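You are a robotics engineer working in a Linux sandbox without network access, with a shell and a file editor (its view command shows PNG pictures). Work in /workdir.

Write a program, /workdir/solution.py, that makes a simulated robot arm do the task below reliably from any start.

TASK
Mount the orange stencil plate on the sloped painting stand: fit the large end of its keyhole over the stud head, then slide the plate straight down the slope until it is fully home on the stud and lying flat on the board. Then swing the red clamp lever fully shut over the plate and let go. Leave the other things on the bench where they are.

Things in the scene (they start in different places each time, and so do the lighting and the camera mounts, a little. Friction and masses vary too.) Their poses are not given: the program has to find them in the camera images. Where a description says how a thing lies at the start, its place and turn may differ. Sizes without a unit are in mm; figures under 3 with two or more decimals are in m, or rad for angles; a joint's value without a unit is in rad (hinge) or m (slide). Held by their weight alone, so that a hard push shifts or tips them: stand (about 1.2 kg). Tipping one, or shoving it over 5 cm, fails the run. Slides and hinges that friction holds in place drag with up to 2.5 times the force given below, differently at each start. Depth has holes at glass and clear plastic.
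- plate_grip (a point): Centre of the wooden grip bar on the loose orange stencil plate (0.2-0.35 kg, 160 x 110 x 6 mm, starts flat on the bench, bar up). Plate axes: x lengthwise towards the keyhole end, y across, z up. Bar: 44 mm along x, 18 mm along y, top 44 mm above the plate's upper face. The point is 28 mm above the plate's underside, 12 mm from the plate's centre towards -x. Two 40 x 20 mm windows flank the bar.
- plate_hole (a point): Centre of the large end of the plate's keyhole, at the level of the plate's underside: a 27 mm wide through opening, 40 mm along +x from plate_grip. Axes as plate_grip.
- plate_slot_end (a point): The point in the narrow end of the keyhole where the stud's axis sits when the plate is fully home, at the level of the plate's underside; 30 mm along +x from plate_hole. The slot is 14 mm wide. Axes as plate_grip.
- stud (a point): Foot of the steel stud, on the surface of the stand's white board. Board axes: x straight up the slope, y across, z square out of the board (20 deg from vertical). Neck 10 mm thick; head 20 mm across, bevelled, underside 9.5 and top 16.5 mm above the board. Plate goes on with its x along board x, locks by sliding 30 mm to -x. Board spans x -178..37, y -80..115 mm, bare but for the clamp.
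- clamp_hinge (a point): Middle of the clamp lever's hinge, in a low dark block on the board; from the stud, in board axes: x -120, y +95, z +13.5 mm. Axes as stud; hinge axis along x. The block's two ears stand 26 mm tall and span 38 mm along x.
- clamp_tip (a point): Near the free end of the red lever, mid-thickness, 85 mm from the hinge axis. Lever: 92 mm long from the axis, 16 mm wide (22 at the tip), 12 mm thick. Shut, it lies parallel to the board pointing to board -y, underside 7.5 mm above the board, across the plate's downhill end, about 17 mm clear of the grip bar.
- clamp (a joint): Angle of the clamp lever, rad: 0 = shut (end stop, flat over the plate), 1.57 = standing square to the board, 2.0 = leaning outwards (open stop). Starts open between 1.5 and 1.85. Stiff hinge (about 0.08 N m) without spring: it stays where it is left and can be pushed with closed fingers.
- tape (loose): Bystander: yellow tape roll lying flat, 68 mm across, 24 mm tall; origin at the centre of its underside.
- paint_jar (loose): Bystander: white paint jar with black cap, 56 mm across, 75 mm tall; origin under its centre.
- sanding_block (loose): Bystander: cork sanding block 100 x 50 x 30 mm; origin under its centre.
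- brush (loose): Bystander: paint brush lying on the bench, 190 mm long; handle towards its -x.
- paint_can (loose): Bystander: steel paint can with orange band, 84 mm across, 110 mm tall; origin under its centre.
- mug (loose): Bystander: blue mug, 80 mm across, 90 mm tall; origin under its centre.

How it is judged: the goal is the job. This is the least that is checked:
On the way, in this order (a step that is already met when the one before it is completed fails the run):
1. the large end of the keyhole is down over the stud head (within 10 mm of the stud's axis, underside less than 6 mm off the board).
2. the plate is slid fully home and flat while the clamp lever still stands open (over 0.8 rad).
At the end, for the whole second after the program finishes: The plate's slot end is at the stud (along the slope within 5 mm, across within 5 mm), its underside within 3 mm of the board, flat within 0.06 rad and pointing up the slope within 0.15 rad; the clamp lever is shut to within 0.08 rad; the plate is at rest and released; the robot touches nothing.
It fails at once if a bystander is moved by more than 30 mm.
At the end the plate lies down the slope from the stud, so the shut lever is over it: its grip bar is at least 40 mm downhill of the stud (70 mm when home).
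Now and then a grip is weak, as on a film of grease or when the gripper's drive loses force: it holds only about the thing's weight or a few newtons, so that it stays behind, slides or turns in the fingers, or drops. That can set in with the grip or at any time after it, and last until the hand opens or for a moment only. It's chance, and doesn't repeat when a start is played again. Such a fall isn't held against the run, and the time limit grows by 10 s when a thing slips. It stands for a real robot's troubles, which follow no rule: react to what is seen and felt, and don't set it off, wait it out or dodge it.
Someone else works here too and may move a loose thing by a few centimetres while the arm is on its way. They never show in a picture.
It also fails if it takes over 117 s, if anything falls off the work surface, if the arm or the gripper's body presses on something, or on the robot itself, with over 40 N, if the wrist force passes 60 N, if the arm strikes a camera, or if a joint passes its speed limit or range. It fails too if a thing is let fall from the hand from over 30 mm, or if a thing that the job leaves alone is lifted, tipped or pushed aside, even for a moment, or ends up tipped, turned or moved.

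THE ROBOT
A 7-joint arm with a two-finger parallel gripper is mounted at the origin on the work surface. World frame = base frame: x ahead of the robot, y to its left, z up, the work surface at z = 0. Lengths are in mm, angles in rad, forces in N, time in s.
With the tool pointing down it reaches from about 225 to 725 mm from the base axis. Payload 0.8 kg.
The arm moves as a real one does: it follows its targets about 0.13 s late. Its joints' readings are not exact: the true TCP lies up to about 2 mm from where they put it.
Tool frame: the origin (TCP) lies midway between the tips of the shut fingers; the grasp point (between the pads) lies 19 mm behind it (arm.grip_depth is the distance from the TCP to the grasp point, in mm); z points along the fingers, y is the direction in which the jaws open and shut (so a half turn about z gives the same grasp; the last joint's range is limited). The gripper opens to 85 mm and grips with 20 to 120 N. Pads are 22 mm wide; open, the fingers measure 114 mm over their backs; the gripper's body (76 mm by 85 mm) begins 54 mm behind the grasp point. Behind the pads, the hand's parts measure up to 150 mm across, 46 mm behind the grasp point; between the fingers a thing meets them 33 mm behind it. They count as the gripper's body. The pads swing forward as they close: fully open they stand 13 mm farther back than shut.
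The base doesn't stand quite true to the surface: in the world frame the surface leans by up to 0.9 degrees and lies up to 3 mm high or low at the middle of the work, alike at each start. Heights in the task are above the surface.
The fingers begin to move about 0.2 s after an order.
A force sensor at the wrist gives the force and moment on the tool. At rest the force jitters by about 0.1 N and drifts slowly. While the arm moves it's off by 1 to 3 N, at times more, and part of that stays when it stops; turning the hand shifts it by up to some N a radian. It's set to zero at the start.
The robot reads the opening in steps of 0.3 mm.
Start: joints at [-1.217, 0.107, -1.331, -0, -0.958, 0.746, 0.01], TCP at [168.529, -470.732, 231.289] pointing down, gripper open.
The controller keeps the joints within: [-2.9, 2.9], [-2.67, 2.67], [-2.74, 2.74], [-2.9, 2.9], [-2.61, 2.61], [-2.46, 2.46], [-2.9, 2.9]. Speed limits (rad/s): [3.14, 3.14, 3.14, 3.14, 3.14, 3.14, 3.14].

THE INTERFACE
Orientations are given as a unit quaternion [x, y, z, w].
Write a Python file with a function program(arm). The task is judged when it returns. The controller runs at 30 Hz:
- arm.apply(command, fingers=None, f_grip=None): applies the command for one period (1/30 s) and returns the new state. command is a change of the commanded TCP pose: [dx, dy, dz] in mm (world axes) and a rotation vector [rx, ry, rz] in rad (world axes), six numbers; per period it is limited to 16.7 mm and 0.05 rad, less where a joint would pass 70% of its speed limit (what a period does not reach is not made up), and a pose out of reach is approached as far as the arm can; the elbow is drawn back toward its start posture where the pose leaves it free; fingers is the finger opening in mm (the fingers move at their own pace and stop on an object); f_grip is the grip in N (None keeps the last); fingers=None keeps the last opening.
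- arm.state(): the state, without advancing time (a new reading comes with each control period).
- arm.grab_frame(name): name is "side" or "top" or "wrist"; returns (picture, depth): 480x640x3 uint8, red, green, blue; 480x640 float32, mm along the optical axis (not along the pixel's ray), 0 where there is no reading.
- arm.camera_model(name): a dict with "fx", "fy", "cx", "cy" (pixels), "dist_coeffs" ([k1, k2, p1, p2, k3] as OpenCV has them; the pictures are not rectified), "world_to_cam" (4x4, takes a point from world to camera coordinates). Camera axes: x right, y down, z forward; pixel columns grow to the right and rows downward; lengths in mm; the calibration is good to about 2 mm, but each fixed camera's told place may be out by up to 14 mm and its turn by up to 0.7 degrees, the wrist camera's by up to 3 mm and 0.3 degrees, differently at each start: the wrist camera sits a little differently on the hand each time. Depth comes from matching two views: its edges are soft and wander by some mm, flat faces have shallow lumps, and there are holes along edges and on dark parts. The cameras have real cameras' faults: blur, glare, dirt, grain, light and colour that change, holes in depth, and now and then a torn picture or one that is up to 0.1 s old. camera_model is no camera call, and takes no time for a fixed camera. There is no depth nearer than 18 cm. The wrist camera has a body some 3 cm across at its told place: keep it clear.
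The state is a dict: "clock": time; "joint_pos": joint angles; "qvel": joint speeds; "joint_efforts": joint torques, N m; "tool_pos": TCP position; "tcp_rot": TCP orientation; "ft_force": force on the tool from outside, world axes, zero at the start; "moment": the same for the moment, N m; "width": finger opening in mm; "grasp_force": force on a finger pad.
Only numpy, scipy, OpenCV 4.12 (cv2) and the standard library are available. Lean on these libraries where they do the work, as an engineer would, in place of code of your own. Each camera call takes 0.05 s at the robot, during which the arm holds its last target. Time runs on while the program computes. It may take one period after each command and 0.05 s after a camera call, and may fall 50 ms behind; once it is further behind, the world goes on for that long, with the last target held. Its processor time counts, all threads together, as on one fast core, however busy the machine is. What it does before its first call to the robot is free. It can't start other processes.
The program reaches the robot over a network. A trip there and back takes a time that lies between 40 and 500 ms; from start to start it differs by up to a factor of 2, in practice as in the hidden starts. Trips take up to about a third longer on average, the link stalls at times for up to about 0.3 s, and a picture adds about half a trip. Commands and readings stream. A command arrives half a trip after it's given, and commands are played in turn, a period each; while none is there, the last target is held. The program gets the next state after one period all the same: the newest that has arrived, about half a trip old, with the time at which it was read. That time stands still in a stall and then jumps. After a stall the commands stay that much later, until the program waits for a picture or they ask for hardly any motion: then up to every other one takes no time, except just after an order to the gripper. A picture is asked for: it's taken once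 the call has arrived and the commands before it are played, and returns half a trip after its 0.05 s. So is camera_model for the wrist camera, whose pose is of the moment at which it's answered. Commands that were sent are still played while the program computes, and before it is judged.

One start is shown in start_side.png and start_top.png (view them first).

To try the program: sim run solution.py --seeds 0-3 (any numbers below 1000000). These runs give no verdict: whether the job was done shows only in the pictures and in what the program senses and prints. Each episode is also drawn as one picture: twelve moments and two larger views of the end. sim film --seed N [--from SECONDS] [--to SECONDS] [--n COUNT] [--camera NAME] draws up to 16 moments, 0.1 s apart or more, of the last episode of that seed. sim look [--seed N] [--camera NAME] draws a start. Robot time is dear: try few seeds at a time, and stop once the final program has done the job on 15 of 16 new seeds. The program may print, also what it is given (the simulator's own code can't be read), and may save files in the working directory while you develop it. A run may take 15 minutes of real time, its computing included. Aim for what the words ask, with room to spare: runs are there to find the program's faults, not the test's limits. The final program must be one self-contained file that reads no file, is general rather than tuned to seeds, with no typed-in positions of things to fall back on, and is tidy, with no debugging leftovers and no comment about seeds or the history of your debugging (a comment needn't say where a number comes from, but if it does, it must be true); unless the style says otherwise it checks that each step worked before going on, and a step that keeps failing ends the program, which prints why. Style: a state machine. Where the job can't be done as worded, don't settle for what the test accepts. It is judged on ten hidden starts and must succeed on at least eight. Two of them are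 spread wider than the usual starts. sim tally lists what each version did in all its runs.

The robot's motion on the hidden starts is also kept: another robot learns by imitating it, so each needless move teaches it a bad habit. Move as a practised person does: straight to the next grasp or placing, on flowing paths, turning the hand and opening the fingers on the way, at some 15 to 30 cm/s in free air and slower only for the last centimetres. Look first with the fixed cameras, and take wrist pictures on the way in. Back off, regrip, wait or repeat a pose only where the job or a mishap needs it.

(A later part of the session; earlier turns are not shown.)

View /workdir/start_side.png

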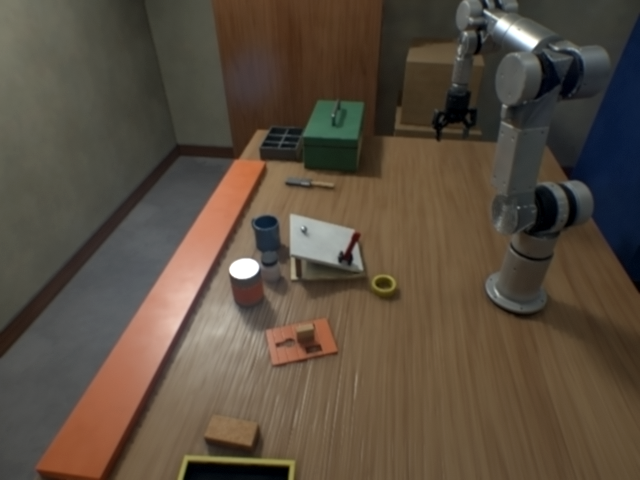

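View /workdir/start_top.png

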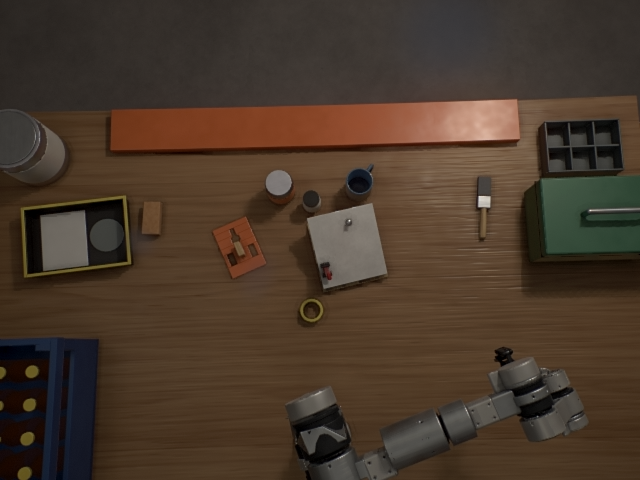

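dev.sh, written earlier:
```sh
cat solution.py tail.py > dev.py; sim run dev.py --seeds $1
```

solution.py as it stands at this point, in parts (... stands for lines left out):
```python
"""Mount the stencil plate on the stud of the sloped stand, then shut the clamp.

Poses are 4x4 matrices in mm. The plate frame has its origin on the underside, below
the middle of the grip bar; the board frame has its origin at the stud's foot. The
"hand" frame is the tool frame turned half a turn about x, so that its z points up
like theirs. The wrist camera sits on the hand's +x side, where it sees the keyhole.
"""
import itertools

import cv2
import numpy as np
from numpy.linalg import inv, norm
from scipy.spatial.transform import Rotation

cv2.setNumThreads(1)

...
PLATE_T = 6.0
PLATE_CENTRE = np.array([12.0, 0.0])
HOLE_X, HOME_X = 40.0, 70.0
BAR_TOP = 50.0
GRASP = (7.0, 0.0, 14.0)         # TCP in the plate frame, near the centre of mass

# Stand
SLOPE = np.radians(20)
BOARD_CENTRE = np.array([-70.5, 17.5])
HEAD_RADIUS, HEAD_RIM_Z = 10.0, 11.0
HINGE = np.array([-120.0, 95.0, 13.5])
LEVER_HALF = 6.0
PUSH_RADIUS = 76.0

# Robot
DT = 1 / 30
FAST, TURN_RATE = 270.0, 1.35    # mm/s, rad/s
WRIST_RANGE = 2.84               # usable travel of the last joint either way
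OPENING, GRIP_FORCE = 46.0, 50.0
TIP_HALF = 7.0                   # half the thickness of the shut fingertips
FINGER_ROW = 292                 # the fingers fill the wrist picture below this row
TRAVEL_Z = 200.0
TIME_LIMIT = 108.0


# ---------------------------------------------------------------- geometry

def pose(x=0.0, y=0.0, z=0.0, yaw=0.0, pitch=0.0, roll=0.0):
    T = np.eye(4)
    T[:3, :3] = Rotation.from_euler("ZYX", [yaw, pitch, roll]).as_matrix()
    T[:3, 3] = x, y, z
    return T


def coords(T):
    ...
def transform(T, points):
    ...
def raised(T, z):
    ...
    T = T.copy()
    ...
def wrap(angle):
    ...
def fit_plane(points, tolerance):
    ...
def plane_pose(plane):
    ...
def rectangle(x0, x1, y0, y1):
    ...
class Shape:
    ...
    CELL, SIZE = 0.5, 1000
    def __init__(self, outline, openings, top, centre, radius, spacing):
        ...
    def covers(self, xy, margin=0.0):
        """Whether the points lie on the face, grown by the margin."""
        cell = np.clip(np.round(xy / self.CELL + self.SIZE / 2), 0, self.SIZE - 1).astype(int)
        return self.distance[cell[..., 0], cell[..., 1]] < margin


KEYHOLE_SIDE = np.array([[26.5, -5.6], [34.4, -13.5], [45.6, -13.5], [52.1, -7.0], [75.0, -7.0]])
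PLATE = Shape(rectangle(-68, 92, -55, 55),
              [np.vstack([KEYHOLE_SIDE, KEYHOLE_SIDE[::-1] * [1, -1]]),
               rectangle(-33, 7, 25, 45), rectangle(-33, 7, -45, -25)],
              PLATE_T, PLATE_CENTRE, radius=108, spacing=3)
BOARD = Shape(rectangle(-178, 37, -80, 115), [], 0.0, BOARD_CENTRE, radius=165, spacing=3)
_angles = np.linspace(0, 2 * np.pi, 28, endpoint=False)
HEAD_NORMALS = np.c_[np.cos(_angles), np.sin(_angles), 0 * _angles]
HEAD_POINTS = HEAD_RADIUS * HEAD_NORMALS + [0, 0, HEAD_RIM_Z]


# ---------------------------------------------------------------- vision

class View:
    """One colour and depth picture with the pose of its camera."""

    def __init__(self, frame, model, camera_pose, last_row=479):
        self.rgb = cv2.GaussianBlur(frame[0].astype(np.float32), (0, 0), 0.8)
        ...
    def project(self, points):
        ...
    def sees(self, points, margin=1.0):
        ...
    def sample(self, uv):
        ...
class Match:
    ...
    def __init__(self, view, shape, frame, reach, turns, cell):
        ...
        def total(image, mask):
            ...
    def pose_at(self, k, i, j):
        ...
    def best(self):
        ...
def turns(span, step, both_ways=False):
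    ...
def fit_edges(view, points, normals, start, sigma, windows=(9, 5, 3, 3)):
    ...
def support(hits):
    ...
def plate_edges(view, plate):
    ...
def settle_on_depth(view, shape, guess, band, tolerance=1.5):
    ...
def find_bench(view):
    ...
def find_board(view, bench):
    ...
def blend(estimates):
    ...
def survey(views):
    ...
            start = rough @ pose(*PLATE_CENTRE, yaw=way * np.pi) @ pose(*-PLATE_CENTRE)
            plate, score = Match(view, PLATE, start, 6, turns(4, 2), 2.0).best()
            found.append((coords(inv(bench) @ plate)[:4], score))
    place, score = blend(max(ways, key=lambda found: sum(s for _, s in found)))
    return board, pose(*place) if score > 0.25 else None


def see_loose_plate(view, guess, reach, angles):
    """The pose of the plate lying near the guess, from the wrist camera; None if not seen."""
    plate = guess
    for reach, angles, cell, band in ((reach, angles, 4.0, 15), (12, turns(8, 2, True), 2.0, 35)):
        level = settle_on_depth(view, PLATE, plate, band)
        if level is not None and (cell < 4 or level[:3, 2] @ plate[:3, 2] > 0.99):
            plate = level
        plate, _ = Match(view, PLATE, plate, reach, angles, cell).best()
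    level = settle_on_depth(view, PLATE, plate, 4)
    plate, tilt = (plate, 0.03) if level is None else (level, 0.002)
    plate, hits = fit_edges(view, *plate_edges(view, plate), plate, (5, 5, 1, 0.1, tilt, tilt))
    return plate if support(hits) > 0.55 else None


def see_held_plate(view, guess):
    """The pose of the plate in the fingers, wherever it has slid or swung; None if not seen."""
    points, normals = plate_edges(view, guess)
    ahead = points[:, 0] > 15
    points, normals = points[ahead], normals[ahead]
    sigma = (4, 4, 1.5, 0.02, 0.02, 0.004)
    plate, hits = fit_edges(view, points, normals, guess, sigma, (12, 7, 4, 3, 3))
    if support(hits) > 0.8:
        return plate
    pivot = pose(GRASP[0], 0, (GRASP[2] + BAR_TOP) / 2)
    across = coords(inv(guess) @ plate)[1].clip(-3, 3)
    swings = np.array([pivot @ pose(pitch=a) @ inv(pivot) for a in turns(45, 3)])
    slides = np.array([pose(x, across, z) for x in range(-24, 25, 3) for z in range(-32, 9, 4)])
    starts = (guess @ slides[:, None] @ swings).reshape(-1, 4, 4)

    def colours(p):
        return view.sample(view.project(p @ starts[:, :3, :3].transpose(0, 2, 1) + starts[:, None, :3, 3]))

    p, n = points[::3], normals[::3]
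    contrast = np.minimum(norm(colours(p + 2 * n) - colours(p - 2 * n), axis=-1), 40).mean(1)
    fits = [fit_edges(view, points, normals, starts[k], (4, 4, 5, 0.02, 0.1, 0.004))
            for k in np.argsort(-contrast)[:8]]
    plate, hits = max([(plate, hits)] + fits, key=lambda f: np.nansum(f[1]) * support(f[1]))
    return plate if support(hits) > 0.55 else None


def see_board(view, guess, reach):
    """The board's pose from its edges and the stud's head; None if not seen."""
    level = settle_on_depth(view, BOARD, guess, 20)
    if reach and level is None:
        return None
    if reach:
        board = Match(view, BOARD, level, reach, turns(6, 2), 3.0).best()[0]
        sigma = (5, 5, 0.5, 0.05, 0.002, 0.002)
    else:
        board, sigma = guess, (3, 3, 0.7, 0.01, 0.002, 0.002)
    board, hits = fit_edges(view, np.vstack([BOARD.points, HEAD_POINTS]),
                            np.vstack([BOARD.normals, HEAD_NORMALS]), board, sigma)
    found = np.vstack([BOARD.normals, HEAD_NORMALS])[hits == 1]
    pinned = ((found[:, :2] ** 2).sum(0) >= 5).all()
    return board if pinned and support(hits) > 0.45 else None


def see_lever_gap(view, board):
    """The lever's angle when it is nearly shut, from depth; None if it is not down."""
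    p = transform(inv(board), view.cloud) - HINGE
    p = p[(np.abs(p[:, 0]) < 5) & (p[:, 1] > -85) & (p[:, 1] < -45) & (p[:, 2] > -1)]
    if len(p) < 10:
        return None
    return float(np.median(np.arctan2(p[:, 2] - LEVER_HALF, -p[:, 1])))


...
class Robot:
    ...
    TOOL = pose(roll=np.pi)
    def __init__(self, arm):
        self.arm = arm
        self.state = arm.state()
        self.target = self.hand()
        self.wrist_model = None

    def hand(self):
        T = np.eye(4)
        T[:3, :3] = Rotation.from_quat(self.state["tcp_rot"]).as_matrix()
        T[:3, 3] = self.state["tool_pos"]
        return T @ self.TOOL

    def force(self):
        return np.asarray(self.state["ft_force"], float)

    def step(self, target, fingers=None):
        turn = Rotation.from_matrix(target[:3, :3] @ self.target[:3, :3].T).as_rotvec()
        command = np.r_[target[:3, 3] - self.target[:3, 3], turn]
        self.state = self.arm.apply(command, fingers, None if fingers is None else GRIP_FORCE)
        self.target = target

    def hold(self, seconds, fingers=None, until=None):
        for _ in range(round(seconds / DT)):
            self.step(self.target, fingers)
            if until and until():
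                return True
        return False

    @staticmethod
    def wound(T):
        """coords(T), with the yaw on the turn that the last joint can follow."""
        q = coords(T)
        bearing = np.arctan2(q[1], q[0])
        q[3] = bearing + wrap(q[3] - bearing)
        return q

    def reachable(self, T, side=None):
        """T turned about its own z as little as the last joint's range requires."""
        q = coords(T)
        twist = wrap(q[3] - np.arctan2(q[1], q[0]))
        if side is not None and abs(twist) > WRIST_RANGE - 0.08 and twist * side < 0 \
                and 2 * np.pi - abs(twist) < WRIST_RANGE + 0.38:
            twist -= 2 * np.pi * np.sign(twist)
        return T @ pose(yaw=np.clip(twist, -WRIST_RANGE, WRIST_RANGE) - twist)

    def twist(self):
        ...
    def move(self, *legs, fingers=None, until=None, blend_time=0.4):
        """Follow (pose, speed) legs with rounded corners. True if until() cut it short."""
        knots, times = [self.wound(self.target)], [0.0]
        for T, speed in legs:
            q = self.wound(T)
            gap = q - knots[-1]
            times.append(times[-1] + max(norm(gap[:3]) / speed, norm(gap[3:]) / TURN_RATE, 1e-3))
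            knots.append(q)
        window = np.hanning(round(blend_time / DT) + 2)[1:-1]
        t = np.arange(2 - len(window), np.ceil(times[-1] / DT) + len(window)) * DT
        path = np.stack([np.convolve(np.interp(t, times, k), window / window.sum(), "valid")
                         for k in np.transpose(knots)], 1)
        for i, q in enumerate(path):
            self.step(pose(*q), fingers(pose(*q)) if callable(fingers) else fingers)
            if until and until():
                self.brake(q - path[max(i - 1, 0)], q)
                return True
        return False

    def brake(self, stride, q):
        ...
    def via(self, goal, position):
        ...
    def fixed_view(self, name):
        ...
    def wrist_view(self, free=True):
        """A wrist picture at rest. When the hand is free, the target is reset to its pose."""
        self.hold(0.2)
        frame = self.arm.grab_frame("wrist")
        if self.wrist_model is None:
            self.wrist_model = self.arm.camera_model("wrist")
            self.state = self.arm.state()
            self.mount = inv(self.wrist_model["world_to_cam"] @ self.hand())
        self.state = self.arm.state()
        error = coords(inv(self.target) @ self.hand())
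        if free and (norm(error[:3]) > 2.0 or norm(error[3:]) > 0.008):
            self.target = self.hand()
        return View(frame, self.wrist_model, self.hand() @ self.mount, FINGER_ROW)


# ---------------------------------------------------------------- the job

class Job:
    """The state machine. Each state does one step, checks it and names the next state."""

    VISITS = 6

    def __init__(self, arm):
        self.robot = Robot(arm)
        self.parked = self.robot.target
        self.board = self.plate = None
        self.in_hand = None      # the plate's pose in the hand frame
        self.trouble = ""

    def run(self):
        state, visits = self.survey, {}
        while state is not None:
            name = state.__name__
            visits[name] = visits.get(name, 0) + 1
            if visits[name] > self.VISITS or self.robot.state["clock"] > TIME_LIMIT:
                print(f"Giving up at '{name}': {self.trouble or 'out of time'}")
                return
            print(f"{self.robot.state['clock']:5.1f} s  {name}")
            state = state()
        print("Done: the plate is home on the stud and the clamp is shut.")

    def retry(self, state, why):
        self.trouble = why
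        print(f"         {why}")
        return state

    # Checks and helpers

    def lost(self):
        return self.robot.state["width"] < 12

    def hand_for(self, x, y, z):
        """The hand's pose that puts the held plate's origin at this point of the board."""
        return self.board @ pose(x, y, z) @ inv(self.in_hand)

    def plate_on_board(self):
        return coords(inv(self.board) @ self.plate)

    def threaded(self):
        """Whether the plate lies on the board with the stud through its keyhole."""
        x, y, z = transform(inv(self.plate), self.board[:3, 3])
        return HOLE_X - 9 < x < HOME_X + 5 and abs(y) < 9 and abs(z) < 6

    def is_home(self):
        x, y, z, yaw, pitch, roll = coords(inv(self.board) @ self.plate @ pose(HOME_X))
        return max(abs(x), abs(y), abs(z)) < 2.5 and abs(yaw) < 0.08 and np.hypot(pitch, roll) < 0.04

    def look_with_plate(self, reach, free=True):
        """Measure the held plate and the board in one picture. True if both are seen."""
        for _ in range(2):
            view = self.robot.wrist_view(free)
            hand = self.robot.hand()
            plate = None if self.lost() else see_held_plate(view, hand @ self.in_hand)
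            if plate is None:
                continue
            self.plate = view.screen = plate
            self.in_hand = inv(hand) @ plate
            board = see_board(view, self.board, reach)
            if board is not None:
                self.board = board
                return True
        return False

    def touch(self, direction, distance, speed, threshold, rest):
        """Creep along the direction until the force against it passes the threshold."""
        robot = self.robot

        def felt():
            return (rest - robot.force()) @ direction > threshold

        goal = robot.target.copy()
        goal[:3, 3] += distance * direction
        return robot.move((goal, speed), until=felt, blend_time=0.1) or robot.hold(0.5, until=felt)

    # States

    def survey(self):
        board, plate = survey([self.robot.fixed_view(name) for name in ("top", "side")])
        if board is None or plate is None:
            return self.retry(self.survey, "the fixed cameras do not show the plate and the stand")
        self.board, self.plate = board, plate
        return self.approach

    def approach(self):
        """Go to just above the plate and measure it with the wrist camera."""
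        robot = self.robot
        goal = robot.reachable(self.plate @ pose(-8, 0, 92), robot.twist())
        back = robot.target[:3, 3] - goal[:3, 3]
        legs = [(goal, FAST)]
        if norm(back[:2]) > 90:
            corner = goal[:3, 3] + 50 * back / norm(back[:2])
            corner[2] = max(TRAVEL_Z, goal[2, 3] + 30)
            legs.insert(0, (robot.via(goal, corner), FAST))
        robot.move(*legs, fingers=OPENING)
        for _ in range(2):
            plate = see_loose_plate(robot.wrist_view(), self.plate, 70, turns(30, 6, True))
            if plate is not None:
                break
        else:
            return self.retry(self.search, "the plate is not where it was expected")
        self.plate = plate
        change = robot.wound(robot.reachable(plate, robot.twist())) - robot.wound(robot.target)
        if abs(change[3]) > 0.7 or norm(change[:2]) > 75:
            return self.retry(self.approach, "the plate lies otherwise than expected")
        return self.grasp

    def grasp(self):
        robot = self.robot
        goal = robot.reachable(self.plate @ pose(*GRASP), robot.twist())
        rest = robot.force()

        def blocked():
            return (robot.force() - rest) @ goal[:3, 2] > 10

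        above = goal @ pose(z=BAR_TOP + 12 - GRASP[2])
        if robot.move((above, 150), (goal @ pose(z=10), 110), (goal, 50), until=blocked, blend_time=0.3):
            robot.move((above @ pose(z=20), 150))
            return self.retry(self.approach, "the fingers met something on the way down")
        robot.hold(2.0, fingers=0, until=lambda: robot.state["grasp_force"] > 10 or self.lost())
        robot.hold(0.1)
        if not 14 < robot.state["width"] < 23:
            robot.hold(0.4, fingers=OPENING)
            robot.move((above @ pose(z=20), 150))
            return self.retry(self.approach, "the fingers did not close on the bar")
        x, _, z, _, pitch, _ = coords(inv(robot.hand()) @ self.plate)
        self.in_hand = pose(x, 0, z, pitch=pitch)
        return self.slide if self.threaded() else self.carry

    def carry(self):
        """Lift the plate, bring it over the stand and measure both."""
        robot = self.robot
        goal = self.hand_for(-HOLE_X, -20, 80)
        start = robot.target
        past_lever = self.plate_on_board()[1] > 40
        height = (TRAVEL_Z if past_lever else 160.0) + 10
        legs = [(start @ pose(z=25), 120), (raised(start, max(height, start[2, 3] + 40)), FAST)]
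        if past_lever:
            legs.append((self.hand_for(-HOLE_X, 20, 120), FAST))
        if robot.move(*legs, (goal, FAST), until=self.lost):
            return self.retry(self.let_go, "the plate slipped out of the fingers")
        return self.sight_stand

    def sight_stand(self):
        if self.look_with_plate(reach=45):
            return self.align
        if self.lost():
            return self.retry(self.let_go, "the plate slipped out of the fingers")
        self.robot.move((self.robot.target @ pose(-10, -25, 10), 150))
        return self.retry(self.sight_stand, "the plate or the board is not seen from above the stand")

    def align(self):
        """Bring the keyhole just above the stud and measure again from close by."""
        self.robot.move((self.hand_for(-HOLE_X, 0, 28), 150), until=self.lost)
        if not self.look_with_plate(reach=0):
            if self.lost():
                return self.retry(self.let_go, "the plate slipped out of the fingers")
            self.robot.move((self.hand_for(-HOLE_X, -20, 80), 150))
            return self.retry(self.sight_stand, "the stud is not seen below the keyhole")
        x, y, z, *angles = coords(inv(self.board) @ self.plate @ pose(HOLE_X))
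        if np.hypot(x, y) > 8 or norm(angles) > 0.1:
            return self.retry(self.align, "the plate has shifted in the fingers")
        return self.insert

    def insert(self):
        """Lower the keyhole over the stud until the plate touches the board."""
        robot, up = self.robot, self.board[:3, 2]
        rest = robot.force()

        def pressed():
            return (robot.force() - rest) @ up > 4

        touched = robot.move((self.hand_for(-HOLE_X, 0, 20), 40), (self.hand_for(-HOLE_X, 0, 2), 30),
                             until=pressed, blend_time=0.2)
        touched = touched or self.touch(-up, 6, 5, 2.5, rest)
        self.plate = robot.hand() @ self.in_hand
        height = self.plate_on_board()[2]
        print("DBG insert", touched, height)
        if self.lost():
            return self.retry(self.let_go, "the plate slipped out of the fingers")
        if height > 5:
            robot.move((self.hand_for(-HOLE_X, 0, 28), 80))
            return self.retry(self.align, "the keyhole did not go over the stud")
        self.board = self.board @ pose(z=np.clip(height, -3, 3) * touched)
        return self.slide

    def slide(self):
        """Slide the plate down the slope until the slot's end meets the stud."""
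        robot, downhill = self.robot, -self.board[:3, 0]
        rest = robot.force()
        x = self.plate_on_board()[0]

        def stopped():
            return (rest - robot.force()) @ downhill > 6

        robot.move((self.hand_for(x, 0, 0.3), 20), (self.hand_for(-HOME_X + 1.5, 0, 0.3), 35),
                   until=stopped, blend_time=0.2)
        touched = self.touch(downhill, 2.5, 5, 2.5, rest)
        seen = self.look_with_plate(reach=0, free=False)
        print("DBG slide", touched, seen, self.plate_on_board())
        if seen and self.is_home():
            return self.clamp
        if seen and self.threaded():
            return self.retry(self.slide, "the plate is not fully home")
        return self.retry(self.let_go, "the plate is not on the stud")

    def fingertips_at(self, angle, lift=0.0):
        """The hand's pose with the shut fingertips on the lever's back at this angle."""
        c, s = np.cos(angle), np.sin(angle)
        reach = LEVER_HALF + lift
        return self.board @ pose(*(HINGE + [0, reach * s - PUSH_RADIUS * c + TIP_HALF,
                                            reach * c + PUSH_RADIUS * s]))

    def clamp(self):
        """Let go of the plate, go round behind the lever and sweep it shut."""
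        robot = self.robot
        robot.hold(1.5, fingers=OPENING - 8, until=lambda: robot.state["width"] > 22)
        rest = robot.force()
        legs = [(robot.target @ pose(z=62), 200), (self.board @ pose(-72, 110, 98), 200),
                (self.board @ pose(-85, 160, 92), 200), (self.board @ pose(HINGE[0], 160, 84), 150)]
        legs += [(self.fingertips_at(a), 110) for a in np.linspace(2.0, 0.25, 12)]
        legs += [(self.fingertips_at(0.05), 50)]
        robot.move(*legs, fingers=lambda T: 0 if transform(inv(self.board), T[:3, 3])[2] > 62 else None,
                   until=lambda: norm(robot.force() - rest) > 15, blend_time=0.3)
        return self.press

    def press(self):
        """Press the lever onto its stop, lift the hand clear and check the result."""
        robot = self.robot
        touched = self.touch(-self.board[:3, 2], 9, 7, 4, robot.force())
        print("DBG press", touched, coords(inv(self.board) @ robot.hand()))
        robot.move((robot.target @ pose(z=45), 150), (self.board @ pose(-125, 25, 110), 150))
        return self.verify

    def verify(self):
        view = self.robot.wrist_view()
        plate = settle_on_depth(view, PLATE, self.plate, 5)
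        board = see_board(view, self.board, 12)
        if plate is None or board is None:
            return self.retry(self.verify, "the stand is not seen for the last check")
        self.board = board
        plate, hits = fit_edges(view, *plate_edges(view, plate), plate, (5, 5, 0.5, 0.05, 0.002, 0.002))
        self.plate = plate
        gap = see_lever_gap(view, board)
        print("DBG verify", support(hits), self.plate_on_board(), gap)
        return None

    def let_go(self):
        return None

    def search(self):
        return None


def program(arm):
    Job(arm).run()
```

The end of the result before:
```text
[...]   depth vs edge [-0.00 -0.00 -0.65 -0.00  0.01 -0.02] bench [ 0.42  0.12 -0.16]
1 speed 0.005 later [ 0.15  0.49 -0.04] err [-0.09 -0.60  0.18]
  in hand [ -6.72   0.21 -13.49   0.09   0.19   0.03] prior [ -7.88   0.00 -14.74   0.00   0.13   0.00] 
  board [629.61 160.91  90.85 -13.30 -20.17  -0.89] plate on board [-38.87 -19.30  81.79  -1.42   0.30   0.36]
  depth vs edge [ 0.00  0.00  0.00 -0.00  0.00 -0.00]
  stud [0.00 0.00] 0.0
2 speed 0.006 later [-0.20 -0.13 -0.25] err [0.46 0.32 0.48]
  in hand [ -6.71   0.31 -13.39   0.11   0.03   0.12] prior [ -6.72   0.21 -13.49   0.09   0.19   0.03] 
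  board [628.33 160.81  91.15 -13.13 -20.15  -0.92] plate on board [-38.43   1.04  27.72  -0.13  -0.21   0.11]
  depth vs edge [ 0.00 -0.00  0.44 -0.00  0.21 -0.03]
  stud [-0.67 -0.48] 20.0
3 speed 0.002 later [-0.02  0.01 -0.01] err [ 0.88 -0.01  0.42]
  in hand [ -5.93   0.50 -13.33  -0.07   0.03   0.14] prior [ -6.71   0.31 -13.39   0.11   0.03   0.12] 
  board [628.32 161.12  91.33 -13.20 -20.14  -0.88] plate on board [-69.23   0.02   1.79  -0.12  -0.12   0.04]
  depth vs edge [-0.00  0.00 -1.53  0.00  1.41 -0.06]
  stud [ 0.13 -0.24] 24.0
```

```bash
cd /workdir; python3 - <<'E'
from solution import *
import pickle
np.set_printoptions(suppress=True,precision=1,linewidth=200,floatmode='fixed')
d=pickle.load(open('data/r_854843449.pkl','rb'))
for T,f,s,b in d['log'][::2]:
    if 6.3<s['clock']<10: print('%.2f'%s['clock'],T[:3,3],s['tool_pos'],s['ft_force'],f,'%.1f %.1f'%(s['width'],s['grasp_force']))
E
```

```bash
cd /workdir; for s in 8 9; do sim look --seed $s --camera top; done; ls pics
```

```text
6.37 [624.8 315.0  98.0] [624.5 315.2  98.3] [-0.7 -0.1 -0.1] None 45.9 0.0
6.43 [625.6 313.6  95.4] [624.4 315.4  98.3] [-0.3  0.3  0.5] None 45.9 0.0
6.50 [627.5 310.4  89.6] [624.1 315.2  97.6] [-0.3 -0.4 -0.4] None 45.9 0.0
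6.57 [630.1 305.9  81.7] [624.2 315.0  97.8] [-0.5  0.0 -0.0] None 45.9 0.0
6.63 [632.7 301.4  73.3] [624.5 315.3  98.3] [-0.2 -0.2  0.4] None 45.9 0.0
6.70 [634.8 297.9  65.1] [624.4 315.4  98.0] [-1.1 -0.6  0.4] None 45.9 0.0
6.77 [635.8 296.0  57.4] [625.7 315.1  97.4] [-0.8 -0.1  0.6] None 45.9 0.0
6.83 [636.1 295.4  49.9] [628.6 313.5  95.2] [-0.8  0.9 -0.4] None 45.9 0.0
6.90 [636.1 295.3  42.6] [631.0 309.3  88.2] [-0.2  0.1  0.5] None 45.9 0.0
6.97 [636.1 295.2  35.3] [632.2 303.2  77.5] [-2.2  0.6  1.1] None 45.9 0.0
7.03 [636.1 295.1  28.7] [633.3 297.9  66.9] [-0.1 -0.5 -0.3] None 45.9 0.0
7.10 [636.1 295.0  23.6] [634.7 294.9  58.4] [-0.8 -0.0  0.1] None 45.9 0.0
7.17 [636.1 294.9  19.8] [635.8 294.4  51.6] [-0.8  0.8 -0.2] None 45.9 0.0
7.23 [636.2 294.9  17.0] [636.2 295.0  45.0] [-0.4 -0.7 -0.7] None 45.9 0.0
7.30 [636.2 294.9  15.5] [636.1 295.3  38.0] [-0.5 -1.2 -0.4] None 45.9 0.0
7.37 [636.2 294.9  15.0] [635.8 294.7  30.8] [-1.3 -0.6  0.6] None 45.9 0.0
7.43 [636.2 294.9  15.0] [635.3 294.4  24.5] [-0.3 -0.3  0.1] 0 45.9 0.0
7.50 [636.2 294.9  15.0] [635.1 294.7  20.0] [-0.5 -0.4  0.5] 0 45.9 0.0
7.57 [636.2 294.9  15.0] [635.5 294.8  17.3] [-0.8 -0.4 -0.3] 0 45.9 0.0
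7.63 [636.2 294.9  15.0] [635.9 294.7  15.7] [-0.5 -0.3 -0.1] 0 45.9 0.0
7.70 [636.2 294.9  15.0] [635.9 294.9  14.9] [-0.4 -0.4  0.1] 0 45.9 0.0
7.77 [636.2 294.9  15.0] [636.0 295.2  14.8] [-0.3 -0.3  0.4] 0 45.9 0.0
7.83 [636.2 294.9  15.0] [636.3 295.1  15.0] [-0.6  0.0  0.5] 0 45.9 0.0
7.90 [636.2 294.9  15.0] [636.5 295.0  15.0] [-0.3 -0.2  0.2] 0 39.0 0.0
7.97 [636.2 294.9  15.0] [636.3 295.2  14.8] [-0.2 -0.1  0.2] 0 29.0 0.0
8.03 [636.2 294.9  15.0] [635.0 295.1  14.8] [-2.8 -0.5  1.9] 0 18.9 0.8
8.10 [636.2 294.9  15.0] [636.5 295.4  15.1] [-0.3  0.8  2.6] None 17.2 52.2
8.17 [636.2 294.9  15.0] [636.5 295.2  15.1] [0.2 0.1 2.5] None 17.2 52.2
8.23 [636.2 294.9  15.0] [636.6 295.2  15.1] [-0.2  0.3  1.0] None 17.2 51.9
8.30 [636.2 294.9  15.7] [636.6 295.2  15.0] [-0.2  0.6  2.9] None 17.2 47.9
8.37 [636.1 294.9  17.9] [636.6 295.2  14.8] [0.2 0.3 2.7] None 17.8 23.3
8.43 [636.1 295.0  22.5] [636.6 295.0  14.4] [0.6 0.5 2.3] None 17.8 22.1
8.50 [636.1 295.1  29.9] [636.5 294.9  14.2] [0.9 0.5 2.2] None 17.8 22.0
8.57 [636.1 295.2  40.2] [636.5 294.9  14.3] [0.9 0.5 2.1] None 17.8 21.9
8.63 [636.1 295.2  53.6] [636.2 294.8  14.2] [0.8 0.8 1.8] None 17.8 21.9
8.70 [636.1 295.2  69.6] [635.4 294.3  14.2] [ 1.0  0.5 -0.9] None 17.8 21.6
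8.77 [636.1 295.1  87.3] [632.7 293.0  14.8] [ 0.0 -0.3 -2.9] None 17.8 21.1
8.83 [636.1 295.1 105.3] [631.1 292.3  19.5] [-0.0 -0.9 -4.3] None 17.2 54.1
8.90 [636.1 295.1 123.3] [631.7 292.6  29.5] [-1.7 -1.2 -6.0] None 17.2 54.1
8.97 [636.1 295.0 141.3] [633.8 293.5  44.1] [-0.8 -1.2 -4.0] None 17.2 54.1
9.03 [636.1 295.0 159.3] [635.5 294.3  61.6] [-0.4 -0.9 -4.0] None 17.2 54.1
9.10 [636.1 294.5 176.8] [636.4 294.7  80.1] [-0.4 -1.1 -3.1] None 17.2 54.1
9.17 [635.6 291.9 192.1] [636.7 294.9  98.4] [-0.4  0.0 -2.8] None 17.2 54.2
9.23 [634.4 284.7 202.8] [636.5 294.8 116.4] [ 0.4 -0.3 -1.7] None 17.2 54.2
9.30 [632.3 272.2 208.1] [636.4 294.7 134.3] [ 0.5  0.7 -2.7] None 17.2 54.2
9.37 [629.5 256.0 209.6] [636.4 294.7 152.4] [-0.8 -1.3 -2.6] None 17.2 54.2
9.43 [626.5 238.4 209.6] [636.3 294.7 170.2] [-0.7  0.6 -1.6] None 17.2 54.2
9.50 [623.5 220.7 209.5] [636.1 293.6 186.6] [-0.7  0.8 -2.9] None 17.2 54.2
9.57 [620.4 203.0 209.4] [635.4 289.2 199.6] [-0.0  2.4 -0.2] None 17.2 54.2
9.63 [617.4 185.2 209.3] [634.0 279.5 208.2] [-0.9  1.0 -1.4] None 17.2 54.2
9.70 [614.4 167.5 209.2] [631.7 264.7 212.9] [ 0.8  0.0 -0.6] None 17.2 54.3
9.77 [611.3 149.7 209.1] [629.2 247.4 214.1] [ 0.5  0.3 -0.7] None 17.2 54.3
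9.83 [608.3 132.0 209.0] [625.8 229.4 213.9] [ 0.7 -0.6 -1.8] None 17.2 54.3
9.90 [605.2 114.2 208.8] [622.6 211.7 213.7] [-0.3 -0.6 -3.2] None 17.2 54.3
9.97 [602.2  96.5 208.7] [619.7 194.2 214.1] [-0.9  0.6 -4.1] None 17.2 54.3
```

```text
picture: /workdir/pics/look_1.png
picture: /workdir/pics/look_2.png
film_12_0.png
film_12_1.png
film_12_2.png
film_12_3.png
film_15_0.png
film_15_1.png
film_15_2.png
look_1.png
look_2.png
```

```bash
cd /workdir; python3 - <<'E'
s=open('solution.py').read()
def rep(a,b):
    global s
    assert s.count(a)==1,(s.count(a),a)
    s=s.replace(a,b)
def between(a,b,new):
    global s
    i=s.index(a);j=s.index(b,i);s=s[:i]+new+s[j:]
rep("HEAD_RADIUS, HEAD_RIM_Z = 10.0, 11.0","BOARD_BEVEL = 0.4                # the board's rounded edges show this far inside its outline\nHEAD_RADIUS, HEAD_RIM_Z = 10.0, 13.0")
between("BOARD = Shape(","# ---------------------------------------------------------------- vision",'''BOARD = Shape(rectangle(*np.array([-178, 37, -80, 115]) + BOARD_BEVEL * np.array([1, -1, 1, -1])),
              [], 0.0, BOARD_CENTRE, radius=165, spacing=3)


def stand_edges():
    """The rim of the stud's head and the board's edges, but for its low end by the base."""
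    angles = np.linspace(0, 2 * np.pi, 28, endpoint=False)
    outward = np.c_[np.cos(angles), np.sin(angles), 0 * angles]
    upper = BOARD.points[:, 0] > -100
    return (np.vstack([BOARD.points[upper], HEAD_RADIUS * outward + [0, 0, HEAD_RIM_Z]]),
            np.vstack([BOARD.normals[upper], outward]))


''')
between("def see_loose_plate","def see_held_plate",'''def fit_lying_plate(view, guess):
    """The plate's pose from depth and edges, given a close guess; None if it does not fit."""
    level = settle_on_depth(view, PLATE, guess, 5)
    start, tilt = (guess, 0.03) if level is None else (level, 0.002)
    plate, hits = fit_edges(view, *plate_edges(view, start), start, (5, 5, 1, 0.1, tilt, tilt))
    return plate if support(hits) > 0.55 and np.nansum(hits) > 40 else None


def see_loose_plate(view, guess, reach, angles):
    """The pose of the plate lying within reach of the guess; None if not seen."""
    plate = Match(view, PLATE, guess, reach, angles, 4.0).best()[0]
    level = settle_on_depth(view, PLATE, plate, 45)
    plate = plate if level is None else level
    return fit_lying_plate(view, Match(view, PLATE, plate, 16, turns(8, 2, True), 2.5).best()[0])


''')
between("def see_board","def see_lever_gap",'''def see_board(view, guess, reach):
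    """The board's pose from its edges and the stud's head; None if not seen.

    With a reach it is searched for that far around the guess; without, only refined.
    """
    board, sigma = guess, (3, 3, 0.7, 0.01, 0.002, 0.002)
    if reach:
        level = settle_on_depth(view, BOARD, guess, 20)
        if level is not None and level[:3, 2] @ guess[:3, 2] > 0.997:
            board, sigma = level, (5, 5, 0.3, 0.05, 0.002, 0.002)
        board = Match(view, BOARD, board, reach, turns(6, 2), 3.0).best()[0]
    points, normals = stand_edges()
    board, hits = fit_edges(view, points, normals, board, sigma)
    pinned = ((normals[hits == 1, :2] ** 2).sum(0) >= 4).all()
    return board if pinned and support(hits) > 0.5 else None


''')
rep("def see_lever_gap","def see_lever")
rep('''        self.state = arm.state()
        self.target = self.hand()
        self.wrist_model = None
''','''        self.wrist_model = arm.camera_model("wrist")
        self.state = arm.state()
        self.target = self.hand()
        self.mount = inv(self.wrist_model["world_to_cam"] @ self.hand())
''')
between("    def reachable","    def move(",'''    def reachable(self, T):
        """T turned about its own z as little as the last joint's range requires.

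        The closing fingers turn the plate by the few degrees that may then be left.
        """
        now, twist = (q[3] - np.arctan2(q[1], q[0]) for q in map(self.wound, (self.target, T)))
        if abs(now) > 2 and twist * now < 0 and abs(twist) > np.pi - 0.08:
            twist -= 2 * np.pi * np.sign(twist)
        return T @ pose(yaw=np.clip(twist, -WRIST_RANGE, WRIST_RANGE) - twist)

''')
rep('''        """Follow (pose, speed) legs with rounded corners. True if until() cut it short."""''','''        """Follow (pose, speed) legs with rounded corners. True if until() cut it short.

        fingers is an opening, or a function that gives one for each pose on the way.
        """''')
rep('''        if self.wrist_model is None:
            self.wrist_model = self.arm.camera_model("wrist")
            self.state = self.arm.state()
            self.mount = inv(self.wrist_model["world_to_cam"] @ self.hand())
        self.state = self.arm.state()
''','''        self.state = self.arm.state()
        if not self.at_rest():
            self.hold(0.6, until=self.at_rest)
''')
rep('''    def step(self, target''','''    def at_rest(self):
        return np.abs(self.state["qvel"]).max() < 0.06

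    def step(self, target''')
between("class Job:","def program(",'''class Job:
    """The state machine. Each state does one step, checks it and names the next state."""

    VISITS = 6

    def __init__(self, arm):
        self.robot = Robot(arm)
        self.parked = self.robot.target
        self.board = self.plate = None
        self.picked_from = None  # where the plate first lay on the bench
        self.in_hand = None      # the plate's pose in the hand frame
        self.trouble = "out of time"

    def run(self):
        state, visits = self.survey, Counter()
        while state is not None:
            name, clock = state.__name__, self.robot.arm.state()["clock"]
            visits[name] += 1
            if visits[name] > self.VISITS or clock > TIME_LIMIT:
                print(f"Giving up at '{name}': {self.trouble}")
                return
            print(f"{clock:5.1f} s  {name}")
            state = state()
        print("Done: the plate is home on the stud and the clamp is shut.")

    def retry(self, state, why):
        self.trouble = why
        print(f"         {why}")
        return state

    # Checks and helpers

    def lost(self):
        return self.robot.state["width"] < 12

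    def dropped(self):
        return self.retry(self.let_go, "the plate slipped out of the fingers")

    def hand_for(self, x, y, z):
        """The hand's pose that puts the held plate's origin at this point of the board."""
        return self.board @ pose(x, y, z) @ inv(self.in_hand)

    def plate_on_board(self):
        return coords(inv(self.board) @ self.plate)

    def threaded(self):
        """Whether the plate lies on the board with the stud through its keyhole."""
        x, y, z = transform(inv(self.plate), self.board[:3, 3])
        return HOLE_X - 9 < x < HOME_X + 5 and abs(y) < 9 and abs(z) < 6

    def is_home(self):
        x, y, z, yaw, pitch, roll = coords(inv(self.board) @ self.plate @ pose(HOME_X))
        return (abs(x) < 2 and abs(y) < 3 and abs(z) < 2.5
                and abs(yaw) < 0.08 and np.hypot(pitch, roll) < 0.04)

    def update_board(self, view, reaches):
        """Measure the board past the plate. True if it is seen."""
        view.screen = self.plate
        for reach in reaches:
            board = see_board(view, self.board, reach)
            if board is not None:
                self.board = board
                return True
        return False

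    def look_with_plate(self, reaches, free=True):
        """Measure the held plate and the board in one picture. True if both are seen."""
        for _ in range(2):
            view = self.robot.wrist_view(free)
            if self.lost():
                break
            hand = self.robot.hand()
            plate = see_held_plate(view, hand @ self.in_hand)
            if plate is not None:
                self.plate, self.in_hand = plate, inv(hand) @ plate
                if self.update_board(view, reaches):
                    return True
        return False

    def fingertips_at(self, angle):
        """The hand's pose with the shut fingertips on the lever's back at this angle."""
        c, s = np.cos(angle), np.sin(angle)
        return self.board @ pose(*(HINGE + [0, LEVER_HALF * s - PUSH_RADIUS * c + TIP_HALF,
                                            LEVER_HALF * c + PUSH_RADIUS * s]))

    # The states of the job

    def survey(self):
        """Find the stand and the plate with the fixed cameras."""
        board, plate = survey([self.robot.fixed_view(name) for name in ("top", "side")])
        if board is None or plate is None:
            return self.retry(self.survey, "the fixed cameras do not show the plate and the stand")
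        self.board, self.plate = board, plate
        return self.approach

    def approach(self):
        """Go to just above the plate and measure it with the wrist camera."""
        robot = self.robot
        goal = robot.reachable(self.plate @ pose(-8, 0, 92))
        back = robot.target[:3, 3] - goal[:3, 3]
        legs = [(goal, FAST)]
        if norm(back[:2]) > 90:
            corner = goal[:3, 3] + 50 * back / norm(back[:2])
            corner[2] = max(TRAVEL_Z, goal[2, 3] + 30)
            legs.insert(0, (robot.via(goal, corner), FAST))
        robot.move(*legs, fingers=OPENING, blend_time=0.55)
        for _ in range(2):
            view = robot.wrist_view()
            plate = see_loose_plate(view, self.plate, 70, turns(30, 6, True))
            if plate is not None:
                break
        else:
            return self.retry(self.search, "the plate is not where it was expected")
        self.plate = plate
        if plate[2, 3] > 30 and self.update_board(view, (45,)) and self.is_home():
            return self.sweep
        change = robot.wound(robot.reachable(plate)) - robot.wound(robot.target)
        if abs(change[3]) > 0.7 or norm(change[:2]) > 75:
            return self.retry(self.approach, "the plate lies otherwise than expected")
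        return self.grasp

    def grasp(self):
        """Come down astride the bar and close on it."""
        robot = self.robot
        goal = robot.reachable(self.plate @ pose(*GRASP))
        above = goal @ pose(z=BAR_TOP + 14 - GRASP[2])
        blocked = robot.feels(goal[:3, 2], 10)
        if robot.move((above, 150), (goal @ pose(z=10), 110), (goal, 50), until=blocked, blend_time=0.3):
            robot.move((above @ pose(z=20), 150))
            return self.retry(self.approach, "the fingers met something on the way down")
        robot.hold(2.0, fingers=0, until=lambda: self.lost() or (
            robot.state["grasp_force"] > 10 and robot.state["width"] < 20))
        if not 14 < robot.state["width"] < 23:
            robot.hold(0.4, fingers=OPENING)
            robot.move((above @ pose(z=20), 150))
            return self.retry(self.approach, "the fingers did not close on the bar")
        x, _, z, _, pitch, _ = coords(inv(robot.hand()) @ self.plate)
        self.in_hand = pose(x, 0, z, pitch=pitch)
        if self.picked_from is None:
            self.picked_from = robot.hand() @ self.in_hand
        return self.slide if self.threaded() else self.carry

    def carry(self):
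        """Lift the plate and bring it over the stand, clear of the open lever."""
        robot, start = self.robot, self.robot.target
        past_lever = self.plate_on_board()[1] > -150
        height = max(TRAVEL_Z + 10 if past_lever else 170, start[2, 3] + 40)
        legs = [(start @ pose(z=20), 150), (raised(start, height), FAST)]
        if past_lever:
            legs.append((self.hand_for(-HOLE_X, 20, 120), FAST))
        legs.append((self.hand_for(*FAR_LOOK), FAST))
        return self.dropped() if robot.move(*legs, until=self.lost, blend_time=0.55) else self.sight

    def sight(self):
        """Measure the stand, and how the plate sits in the fingers."""
        for look_again in (False, True):
            if look_again:
                self.robot.move((self.robot.target @ pose(-10, -30, 15), 150))
            if self.look_with_plate((45,)):
                if abs(coords(self.in_hand)[4]) > 0.5:
                    return self.retry(self.put_back, "the plate has swung too far in the fingers")
                return self.align
            if self.lost():
                return self.dropped()
        return self.retry(self.put_back, "the held plate or the board is not seen")

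    def align(self):
        """Bring the keyhole just above the stud and measure again from close by."""
        self.robot.move((self.hand_for(*NEAR_LOOK), 150), until=self.lost)
        if not self.look_with_plate((0, 25)):
            if self.lost():
                return self.dropped()
            self.robot.move((self.robot.target @ pose(z=25), 100), (self.hand_for(*FAR_LOOK), 150))
            return self.retry(self.sight, "the stud is not seen below the keyhole")
        if self.threaded():
            return self.slide
        x, y, z, *angles = coords(inv(self.board) @ self.plate @ pose(HOLE_X))
        if np.hypot(x, y) > 6 or z < 20 or norm(angles) > 0.08:
            return self.retry(self.align, "the plate has shifted in the fingers")
        return self.insert

    def insert(self):
        """Lower the keyhole over the stud until the plate is felt to touch the board."""
        robot = self.robot
        touching = robot.feels(self.board[:3, 2], 3.5)
        legs = [(self.hand_for(-HOLE_X, 0, z), speed) for z, speed in ((20, 40), (1.5, 24), (-1, 10))]
        touched = robot.move(*legs, until=touching, blend_time=0.2) or robot.hold(0.8, until=touching)
        if self.lost():
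            return self.dropped()
        self.plate = robot.hand() @ self.in_hand
        height = self.plate_on_board()[2]
        print("DBG insert", touched, height)
        if height > 4:
            return self.retry(self.align, "the plate stopped short of the board")
        self.board = self.board @ pose(z=height)
        return self.slide

    def slide(self):
        """Slide the plate down the slope until the slot's end meets the stud."""
        robot = self.robot
        x = self.plate_on_board()[0]
        legs = [(self.hand_for(x, 0, 0.2), 20), (self.hand_for(min(x, -HOME_X + 3), 0, 0.2), 35),
                (self.hand_for(-HOME_X - 0.7, 0, 0.2), 12)]
        if robot.move(*legs, until=robot.feels(self.board[:3, 0], 7), blend_time=0.2):
            robot.move((robot.hand(), 60), blend_time=0.1)
        seen = self.look_with_plate((0, 25), free=False)
        print("DBG slide", seen, self.plate_on_board().round(3), robot.force() @ self.board[:3,:3])
        if not seen:
            return self.retry(self.let_go, "the plate is not seen in the fingers")
        if self.is_home():
            return self.release
        if self.threaded():
            return self.retry(self.slide, "the plate is not fully home")
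        robot.move((robot.target @ pose(z=25), 80))
        return self.retry(self.align, "the plate is not on the stud")

    def release(self):
        if self.robot.hold(1.5, fingers=OPENING - 8, until=lambda: self.robot.state["width"] > 20):
            return self.sweep
        return self.retry(self.release, "the fingers do not open")

    def sweep(self):
        """Go round behind the lever, shutting the fingers, and swing it onto its stop."""
        robot, to_board = self.robot, inv(self.board)
        x, y, z = transform(to_board, robot.target[:3, 3])
        bumped, stopped = robot.feels(None, 15), robot.feels(self.board[:3, 2], 6.5)

        def shut_above_bar(hand):
            return 0 if transform(to_board, hand[:3, 3])[2] > BAR_TOP + 14 else None

        legs = [(self.board @ pose(*p), 200) for p in
                ((x, y, max(z, 76)), (-70, 105, 96), (-84, 152, 92), (HINGE[0], 152, 84))]
        legs += [(self.fingertips_at(angle), 120) for angle in np.linspace(1.95, 0.25, 12)]
        legs += [(self.fingertips_at(0.04), 60), (self.fingertips_at(-0.035), 14)]
        felt = robot.move(*legs, fingers=shut_above_bar, until=bumped, blend_time=0.3)
        felt = felt or robot.hold(0.7, until=stopped)
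        if not felt:
            robot.move((self.fingertips_at(-0.07), 10), until=stopped, blend_time=0.1)
            felt = robot.hold(0.7, until=stopped)
        print("DBG press", felt, coords(inv(self.board) @ robot.hand()).round(2))
        robot.move((robot.target @ pose(z=45), 160), (self.board @ pose(*LAST_LOOK), 160))
        return self.verify

    def verify(self):
        """Check from above that the plate is home and the lever is down."""
        view = self.robot.wrist_view()
        plate = fit_lying_plate(view, self.board @ pose(-HOME_X))
        if plate is None:
            plate = see_loose_plate(view, self.board @ pose(-HOME_X), 40, turns(18, 6))
        self.plate = self.plate if plate is None else plate
        if plate is None or not self.update_board(view, (0, 25)):
            return self.retry(self.verify, "the plate and the stud are not seen for the last check")
        angle = see_lever(view, self.board)
        print("DBG verify", self.plate_on_board().round(3), angle)
        if not self.is_home():
            return self.retry(self.approach, "the plate has left its place")
        if angle is None or angle > 0.05:
            return self.retry(self.sweep, "the lever is not shut")
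        return None

    # The states after a mishap

    def put_back(self):
        """Set a badly held plate down where it lay, to take it afresh."""
        robot = self.robot
        goal = robot.reachable(self.picked_from @ inv(self.in_hand))
        height = TRAVEL_Z + 30
        if not robot.move((raised(robot.target, height), FAST), (raised(goal, height), FAST),
                          (raised(goal, goal[2, 3] + 50), 200), until=self.lost):
            robot.hold(0.5)
            robot.move((raised(goal, goal[2, 3] - 2), 15), until=robot.feels(np.array([0, 0, 1]), 4))
        return self.let_go

    def let_go(self):
        """Open the fingers and look for the plate again: close by if it cannot have gone far."""
        robot = self.robot
        where = robot.hand()
        below = where @ self.in_hand
        robot.hold(1.0, fingers=OPENING, until=lambda: self.lost() or robot.state["width"] > 25)
        if norm(below[:2, 3] - self.picked_from[:2, 3]) < 30:
            self.plate = self.picked_from
            if robot.target[2, 3] < 80:
                robot.move((raised(robot.target, 90), 150))
            return self.approach
        self.plate = below
        return self.search

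    def search(self):
        """Look down from higher up for the plate, on the bench or on the board."""
        robot = self.robot
        x, y, _, yaw, _, _ = coords(self.plate)
        goal = robot.reachable(pose(x, y, 0, yaw) @ pose(-25, 0, 270))
        robot.move((raised(robot.target, max(robot.target[2, 3] + 20, TRAVEL_Z)), 200), (goal, 200),
                   fingers=OPENING)
        view = robot.wrist_view()
        for guess, reach in ((pose(x, y, 0, yaw), 220), (self.board @ pose(-80, 15), 130)):
            plate = see_loose_plate(view, guess, reach, np.radians(np.arange(0, 360, 10)))
            if plate is not None:
                self.plate = plate
                return self.approach
        robot.move((raised(self.parked, 270), FAST))
        return self.retry(self.survey, "the plate is not seen below the hand")


''')
rep("import itertools\n","import itertools\nfrom collections import Counter\n")
rep("TIME_LIMIT = 108.0\n","""TIME_LIMIT = 108.0

# Where the wrist pictures of the stand are taken, in the board frame
FAR_LOOK = (-HOLE_X, -20.0, 80.0)    # of the plate, which then leaves a corner of the board in sight
NEAR_LOOK = (-HOLE_X, 0.0, 28.0)     # of the plate, with the stud seen through the keyhole
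LAST_LOOK = (-106.0, 20.0, 115.0)    # of the empty hand
""")
rep('''    def force(self):
        return np.asarray(self.state["ft_force"], float)
''','''    def force(self):
        return np.asarray(self.state["ft_force"], float)

    def feels(self, direction, threshold):
        """A test for a force beyond the present one, along a direction or (None) in any."""
        rest = self.force()

        def test():
            extra = self.force() - rest
            return (norm(extra) if direction is None else extra @ direction) > threshold

        return test
''')
open('solution.py','w').write(s)
E
sh dev.sh 3-7
```

```text
seed 3: ran (26.57 s, 0.62 s of it while the program computed)
  peaks (forces smoothed over 0.04 s; joint_speed as a share of its limit): {'wrist_N': 17.65, 'joint_speed': 0.22}; upsets: ['plate was moved 25 mm at 4.9 s']
  printed:
      0.2 s  survey
      1.8 s  approach
      6.5 s  grasp
      8.4 s  carry
     11.8 s  sight
     12.7 s  align
     14.2 s  insert
    DBG insert True 0.45797519326296765
     15.8 s  slide
    DBG slide True [-7.0362e+01  1.7000e-02  4.1100e-01 -3.0000e-03  2.0000e-03  0.0000e+00] [1.74270223 0.0784782  4.08595946]
     18.0 s  release
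     18.6 s  sweep
    DBG press True [-119.66   25.34   16.86   -0.     -0.     -0.  ]
     24.3 s  verify
    DBG verify [-69.932  -0.224  -0.25   -0.     -0.     -0.   ] 0.010177783403616771
    Done: the plate is home on the stud and the clamp is shut.
    data/r_1128035013.pkl
seed 4: ran (21.79 s, 0.63 s of it while the program computed)
  peaks (forces smoothed over 0.04 s; joint_speed as a share of its limit): {'wrist_N': 17.55, 'joint_speed': 0.31}
  printed:
      0.1 s  survey
      1.4 s  approach
      4.8 s  grasp
      6.6 s  carry
      9.2 s  sight
      9.9 s  align
     11.3 s  insert
    DBG insert True 1.6095276461998793
     12.7 s  slide
    DBG slide True [-6.878e+01 -2.490e-01  1.706e+00  3.000e-03 -1.000e-03  1.000e-03] [ 0.85892146 -0.22917205 -0.24730323]
     14.8 s  release
     15.3 s  sweep
    DBG press True [-119.21   26.75   20.76    0.      0.      0.  ]
     19.7 s  verify
    DBG verify [-6.9902e+01 -3.6400e-01 -3.6000e-01 -3.0000e-03 -1.0000e-03  2.0000e-03] 0.0013341478452836982
    Done: the plate is home on the stud and the clamp is shut.
    data/r_1117602789.pkl
seed 5: ran (24.71 s, 0.53 s of it while the program computed)
  peaks (forces smoothed over 0.04 s; joint_speed as a share of its limit): {'wrist_N': 18.24, 'joint_speed': 0.25}
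  printed:
      0.2 s  survey
      1.7 s  approach
      6.3 s  grasp
      8.2 s  carry
     11.4 s  sight
     12.2 s  align
     13.7 s  insert
    DBG insert True 0.5467154205802842
     15.3 s  slide
    DBG slide True [-7.0027e+01 -4.3100e-01  4.2000e-01 -2.0000e-03 -0.0000e+00  0.0000e+00] [-0.1971863  -1.07465916  5.27686398]
     17.4 s  release
     17.9 s  sweep
    DBG press True [-119.19   25.93   19.44   -0.     -0.      0.  ]
     22.5 s  verify
    DBG verify [-7.0119e+01 -8.3300e-01 -8.2200e-01 -1.0000e-03 -0.0000e+00  2.0000e-03] 0.014309394485512453
    Done: the plate is home on the stud and the clamp is shut.
    data/r_1122923538.pkl
seed 6: ran (24.52 s, 0.51 s of it while the program computed)
  peaks (forces smoothed over 0.04 s; joint_speed as a share of its limit): {'wrist_N': 11.4, 'joint_speed': 0.42}
  printed:
      0.2 s  survey
      1.6 s  approach
      5.1 s  grasp
      6.8 s  carry
     10.0 s  sight
     10.7 s  align
     12.2 s  insert
    DBG insert True 0.46871261305861367
     13.8 s  slide
    DBG slide True [-6.9463e+01 -2.7600e-01  8.8600e-01  2.0000e-03 -1.0000e-03  0.0000e+00] [-2.00431536 -0.20940479 -2.01656282]
     15.9 s  release
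     16.5 s  sweep
    DBG press True [-118.44   26.76   15.99    0.      0.      0.  ]
     22.3 s  verify
    DBG verify [-6.9892e+01 -1.9400e-01  8.1100e-01  2.0000e-03 -2.0000e-03  2.0000e-03] -0.006214249525448922
    Done: the plate is home on the stud and the clamp is shut.
    data/r_1123330136.pkl
seed 7: ran (76.68 s, 1.51 s of it while the program computed)
  peaks (forces smoothed over 0.04 s; joint_speed as a share of its limit): {'wrist_N': 20.01, 'joint_speed': 0.46}
  printed:
      0.1 s  survey
      1.4 s  approach
      6.2 s  grasp
      8.0 s  carry
     11.3 s  sight
     12.1 s  align
     13.5 s  insert
    DBG insert True 0.5359964957551426
     15.0 s  slide
    DBG slide True [-7.0677e+01 -2.3500e-01  1.1480e+00  1.0000e-03  2.0000e-03 -1.0000e-03] [0.60860976 0.43812424 0.12228119]
     17.0 s  release
     17.5 s  sweep
    DBG press True [-119.81   26.41   17.58    0.      0.      0.  ]
     22.3 s  verify
    DBG verify [-6.7951e+01 -6.9700e-01  1.7750e+00  8.0000e-03 -0.0000e+00  2.0000e-03] 0.0012593565042349774
             the plate has left its place
     22.9 s  approach
     24.4 s  grasp
     26.1 s  slide
    DBG slide True [-7.0827e+01 -6.3000e-02  2.8070e+00  5.0000e-03  8.0000e-03 -1.0000e-03] [-3.12805904 -1.1585346  18.91319124]
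     27.1 s  release
     27.6 s  sweep
    DBG press True [-119.57   26.23   17.51    0.     -0.      0.  ]
     33.2 s  verify
    DBG verify [-6.8297e+01 -2.7000e-02  3.7090e+00  4.0000e-03 -0.0000e+00  1.0000e-03] 0.001355784743296319
             the plate has left its place
     33.8 s  approach
     35.3 s  grasp
     37.0 s  slide
    DBG slide True [-7.0779e+01  5.2800e-01  3.0820e+00  6.0000e-03  1.0000e-02 -0.0000e+00] [-3.45021798 -0.31044708 19.2972244 ]
     38.1 s  release
     38.6 s  sweep
    DBG press True [-119.65   26.25   17.55    0.     -0.      0.  ]
     43.4 s  verify
    DBG verify [-6.8552e+01  5.0400e-01  3.4080e+00  6.0000e-03  1.0000e-03  1.0000e-03] 0.002885147919118175
             the plate has left its place
     44.2 s  approach
     45.6 s  grasp
     47.3 s  slide
    DBG slide True [-7.0639e+01  1.4640e+00  1.4430e+00  8.0000e-03  1.0000e-02  0.0000e+00] [-3.29752899 -0.27037981 19.58308804]
     48.4 s  release
     48.9 s  sweep
    DBG press True [-119.69   26.23   17.53    0.      0.      0.  ]
     53.9 s  verify
    DBG verify [-6.7396e+01  9.3900e-01  3.2300e+00  9.0000e-03 -1.0000e-03  1.0000e-03] 0.0009908324102928712
             the plate has left its place
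     54.6 s  approach
     56.0 s  grasp
     57.7 s  slide
    DBG slide True [-7.0729e+01  1.5200e+00  2.8360e+00  6.0000e-03  2.4000e-02 -1.0000e-03] [-3.37558856  0.36210152 18.90475328]
     58.8 s  release
     59.3 s  sweep
    DBG press True [-119.78   26.28   17.53    0.      0.      0.  ]
     64.1 s  verify
    DBG verify [-6.8627e+01  1.2180e+00  3.5190e+00  6.0000e-03 -1.0000e-03  1.0000e-03] 0.0015441299153768646
             the plate has left its place
     64.8 s  approach
     66.2 s  grasp
     67.9 s  slide
    DBG slide True [-7.0604e+01  1.8790e+00  6.7700e-01  3.0000e-03 -2.0000e-03 -1.0000e-03] [-1.53652258 -1.83419278 -0.17843884]
     69.0 s  release
     69.5 s  sweep
    DBG press True [-119.72   26.23   17.36    0.      0.      0.  ]
     74.5 s  verify
    DBG verify [-6.8611e+01  1.3620e+00  3.5220e+00  4.0000e-03 -1.0000e-03  1.0000e-03] 0.0021680152950041554
             the plate has left its place
    Giving up at 'approach': the plate has left its place
    data/r_1302427984.pkl
seed 3 drawn, picture: /workdir/pics/film_20_3.png
seed 4 drawn, picture: /workdir/pics/film_20_4.png
seed 5 drawn, picture: /workdir/pics/film_20_5.png
seed 6 drawn, picture: /workdir/pics/film_20_6.png
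seed 7 drawn, picture: /workdir/pics/film_20_7.png
5 run
```

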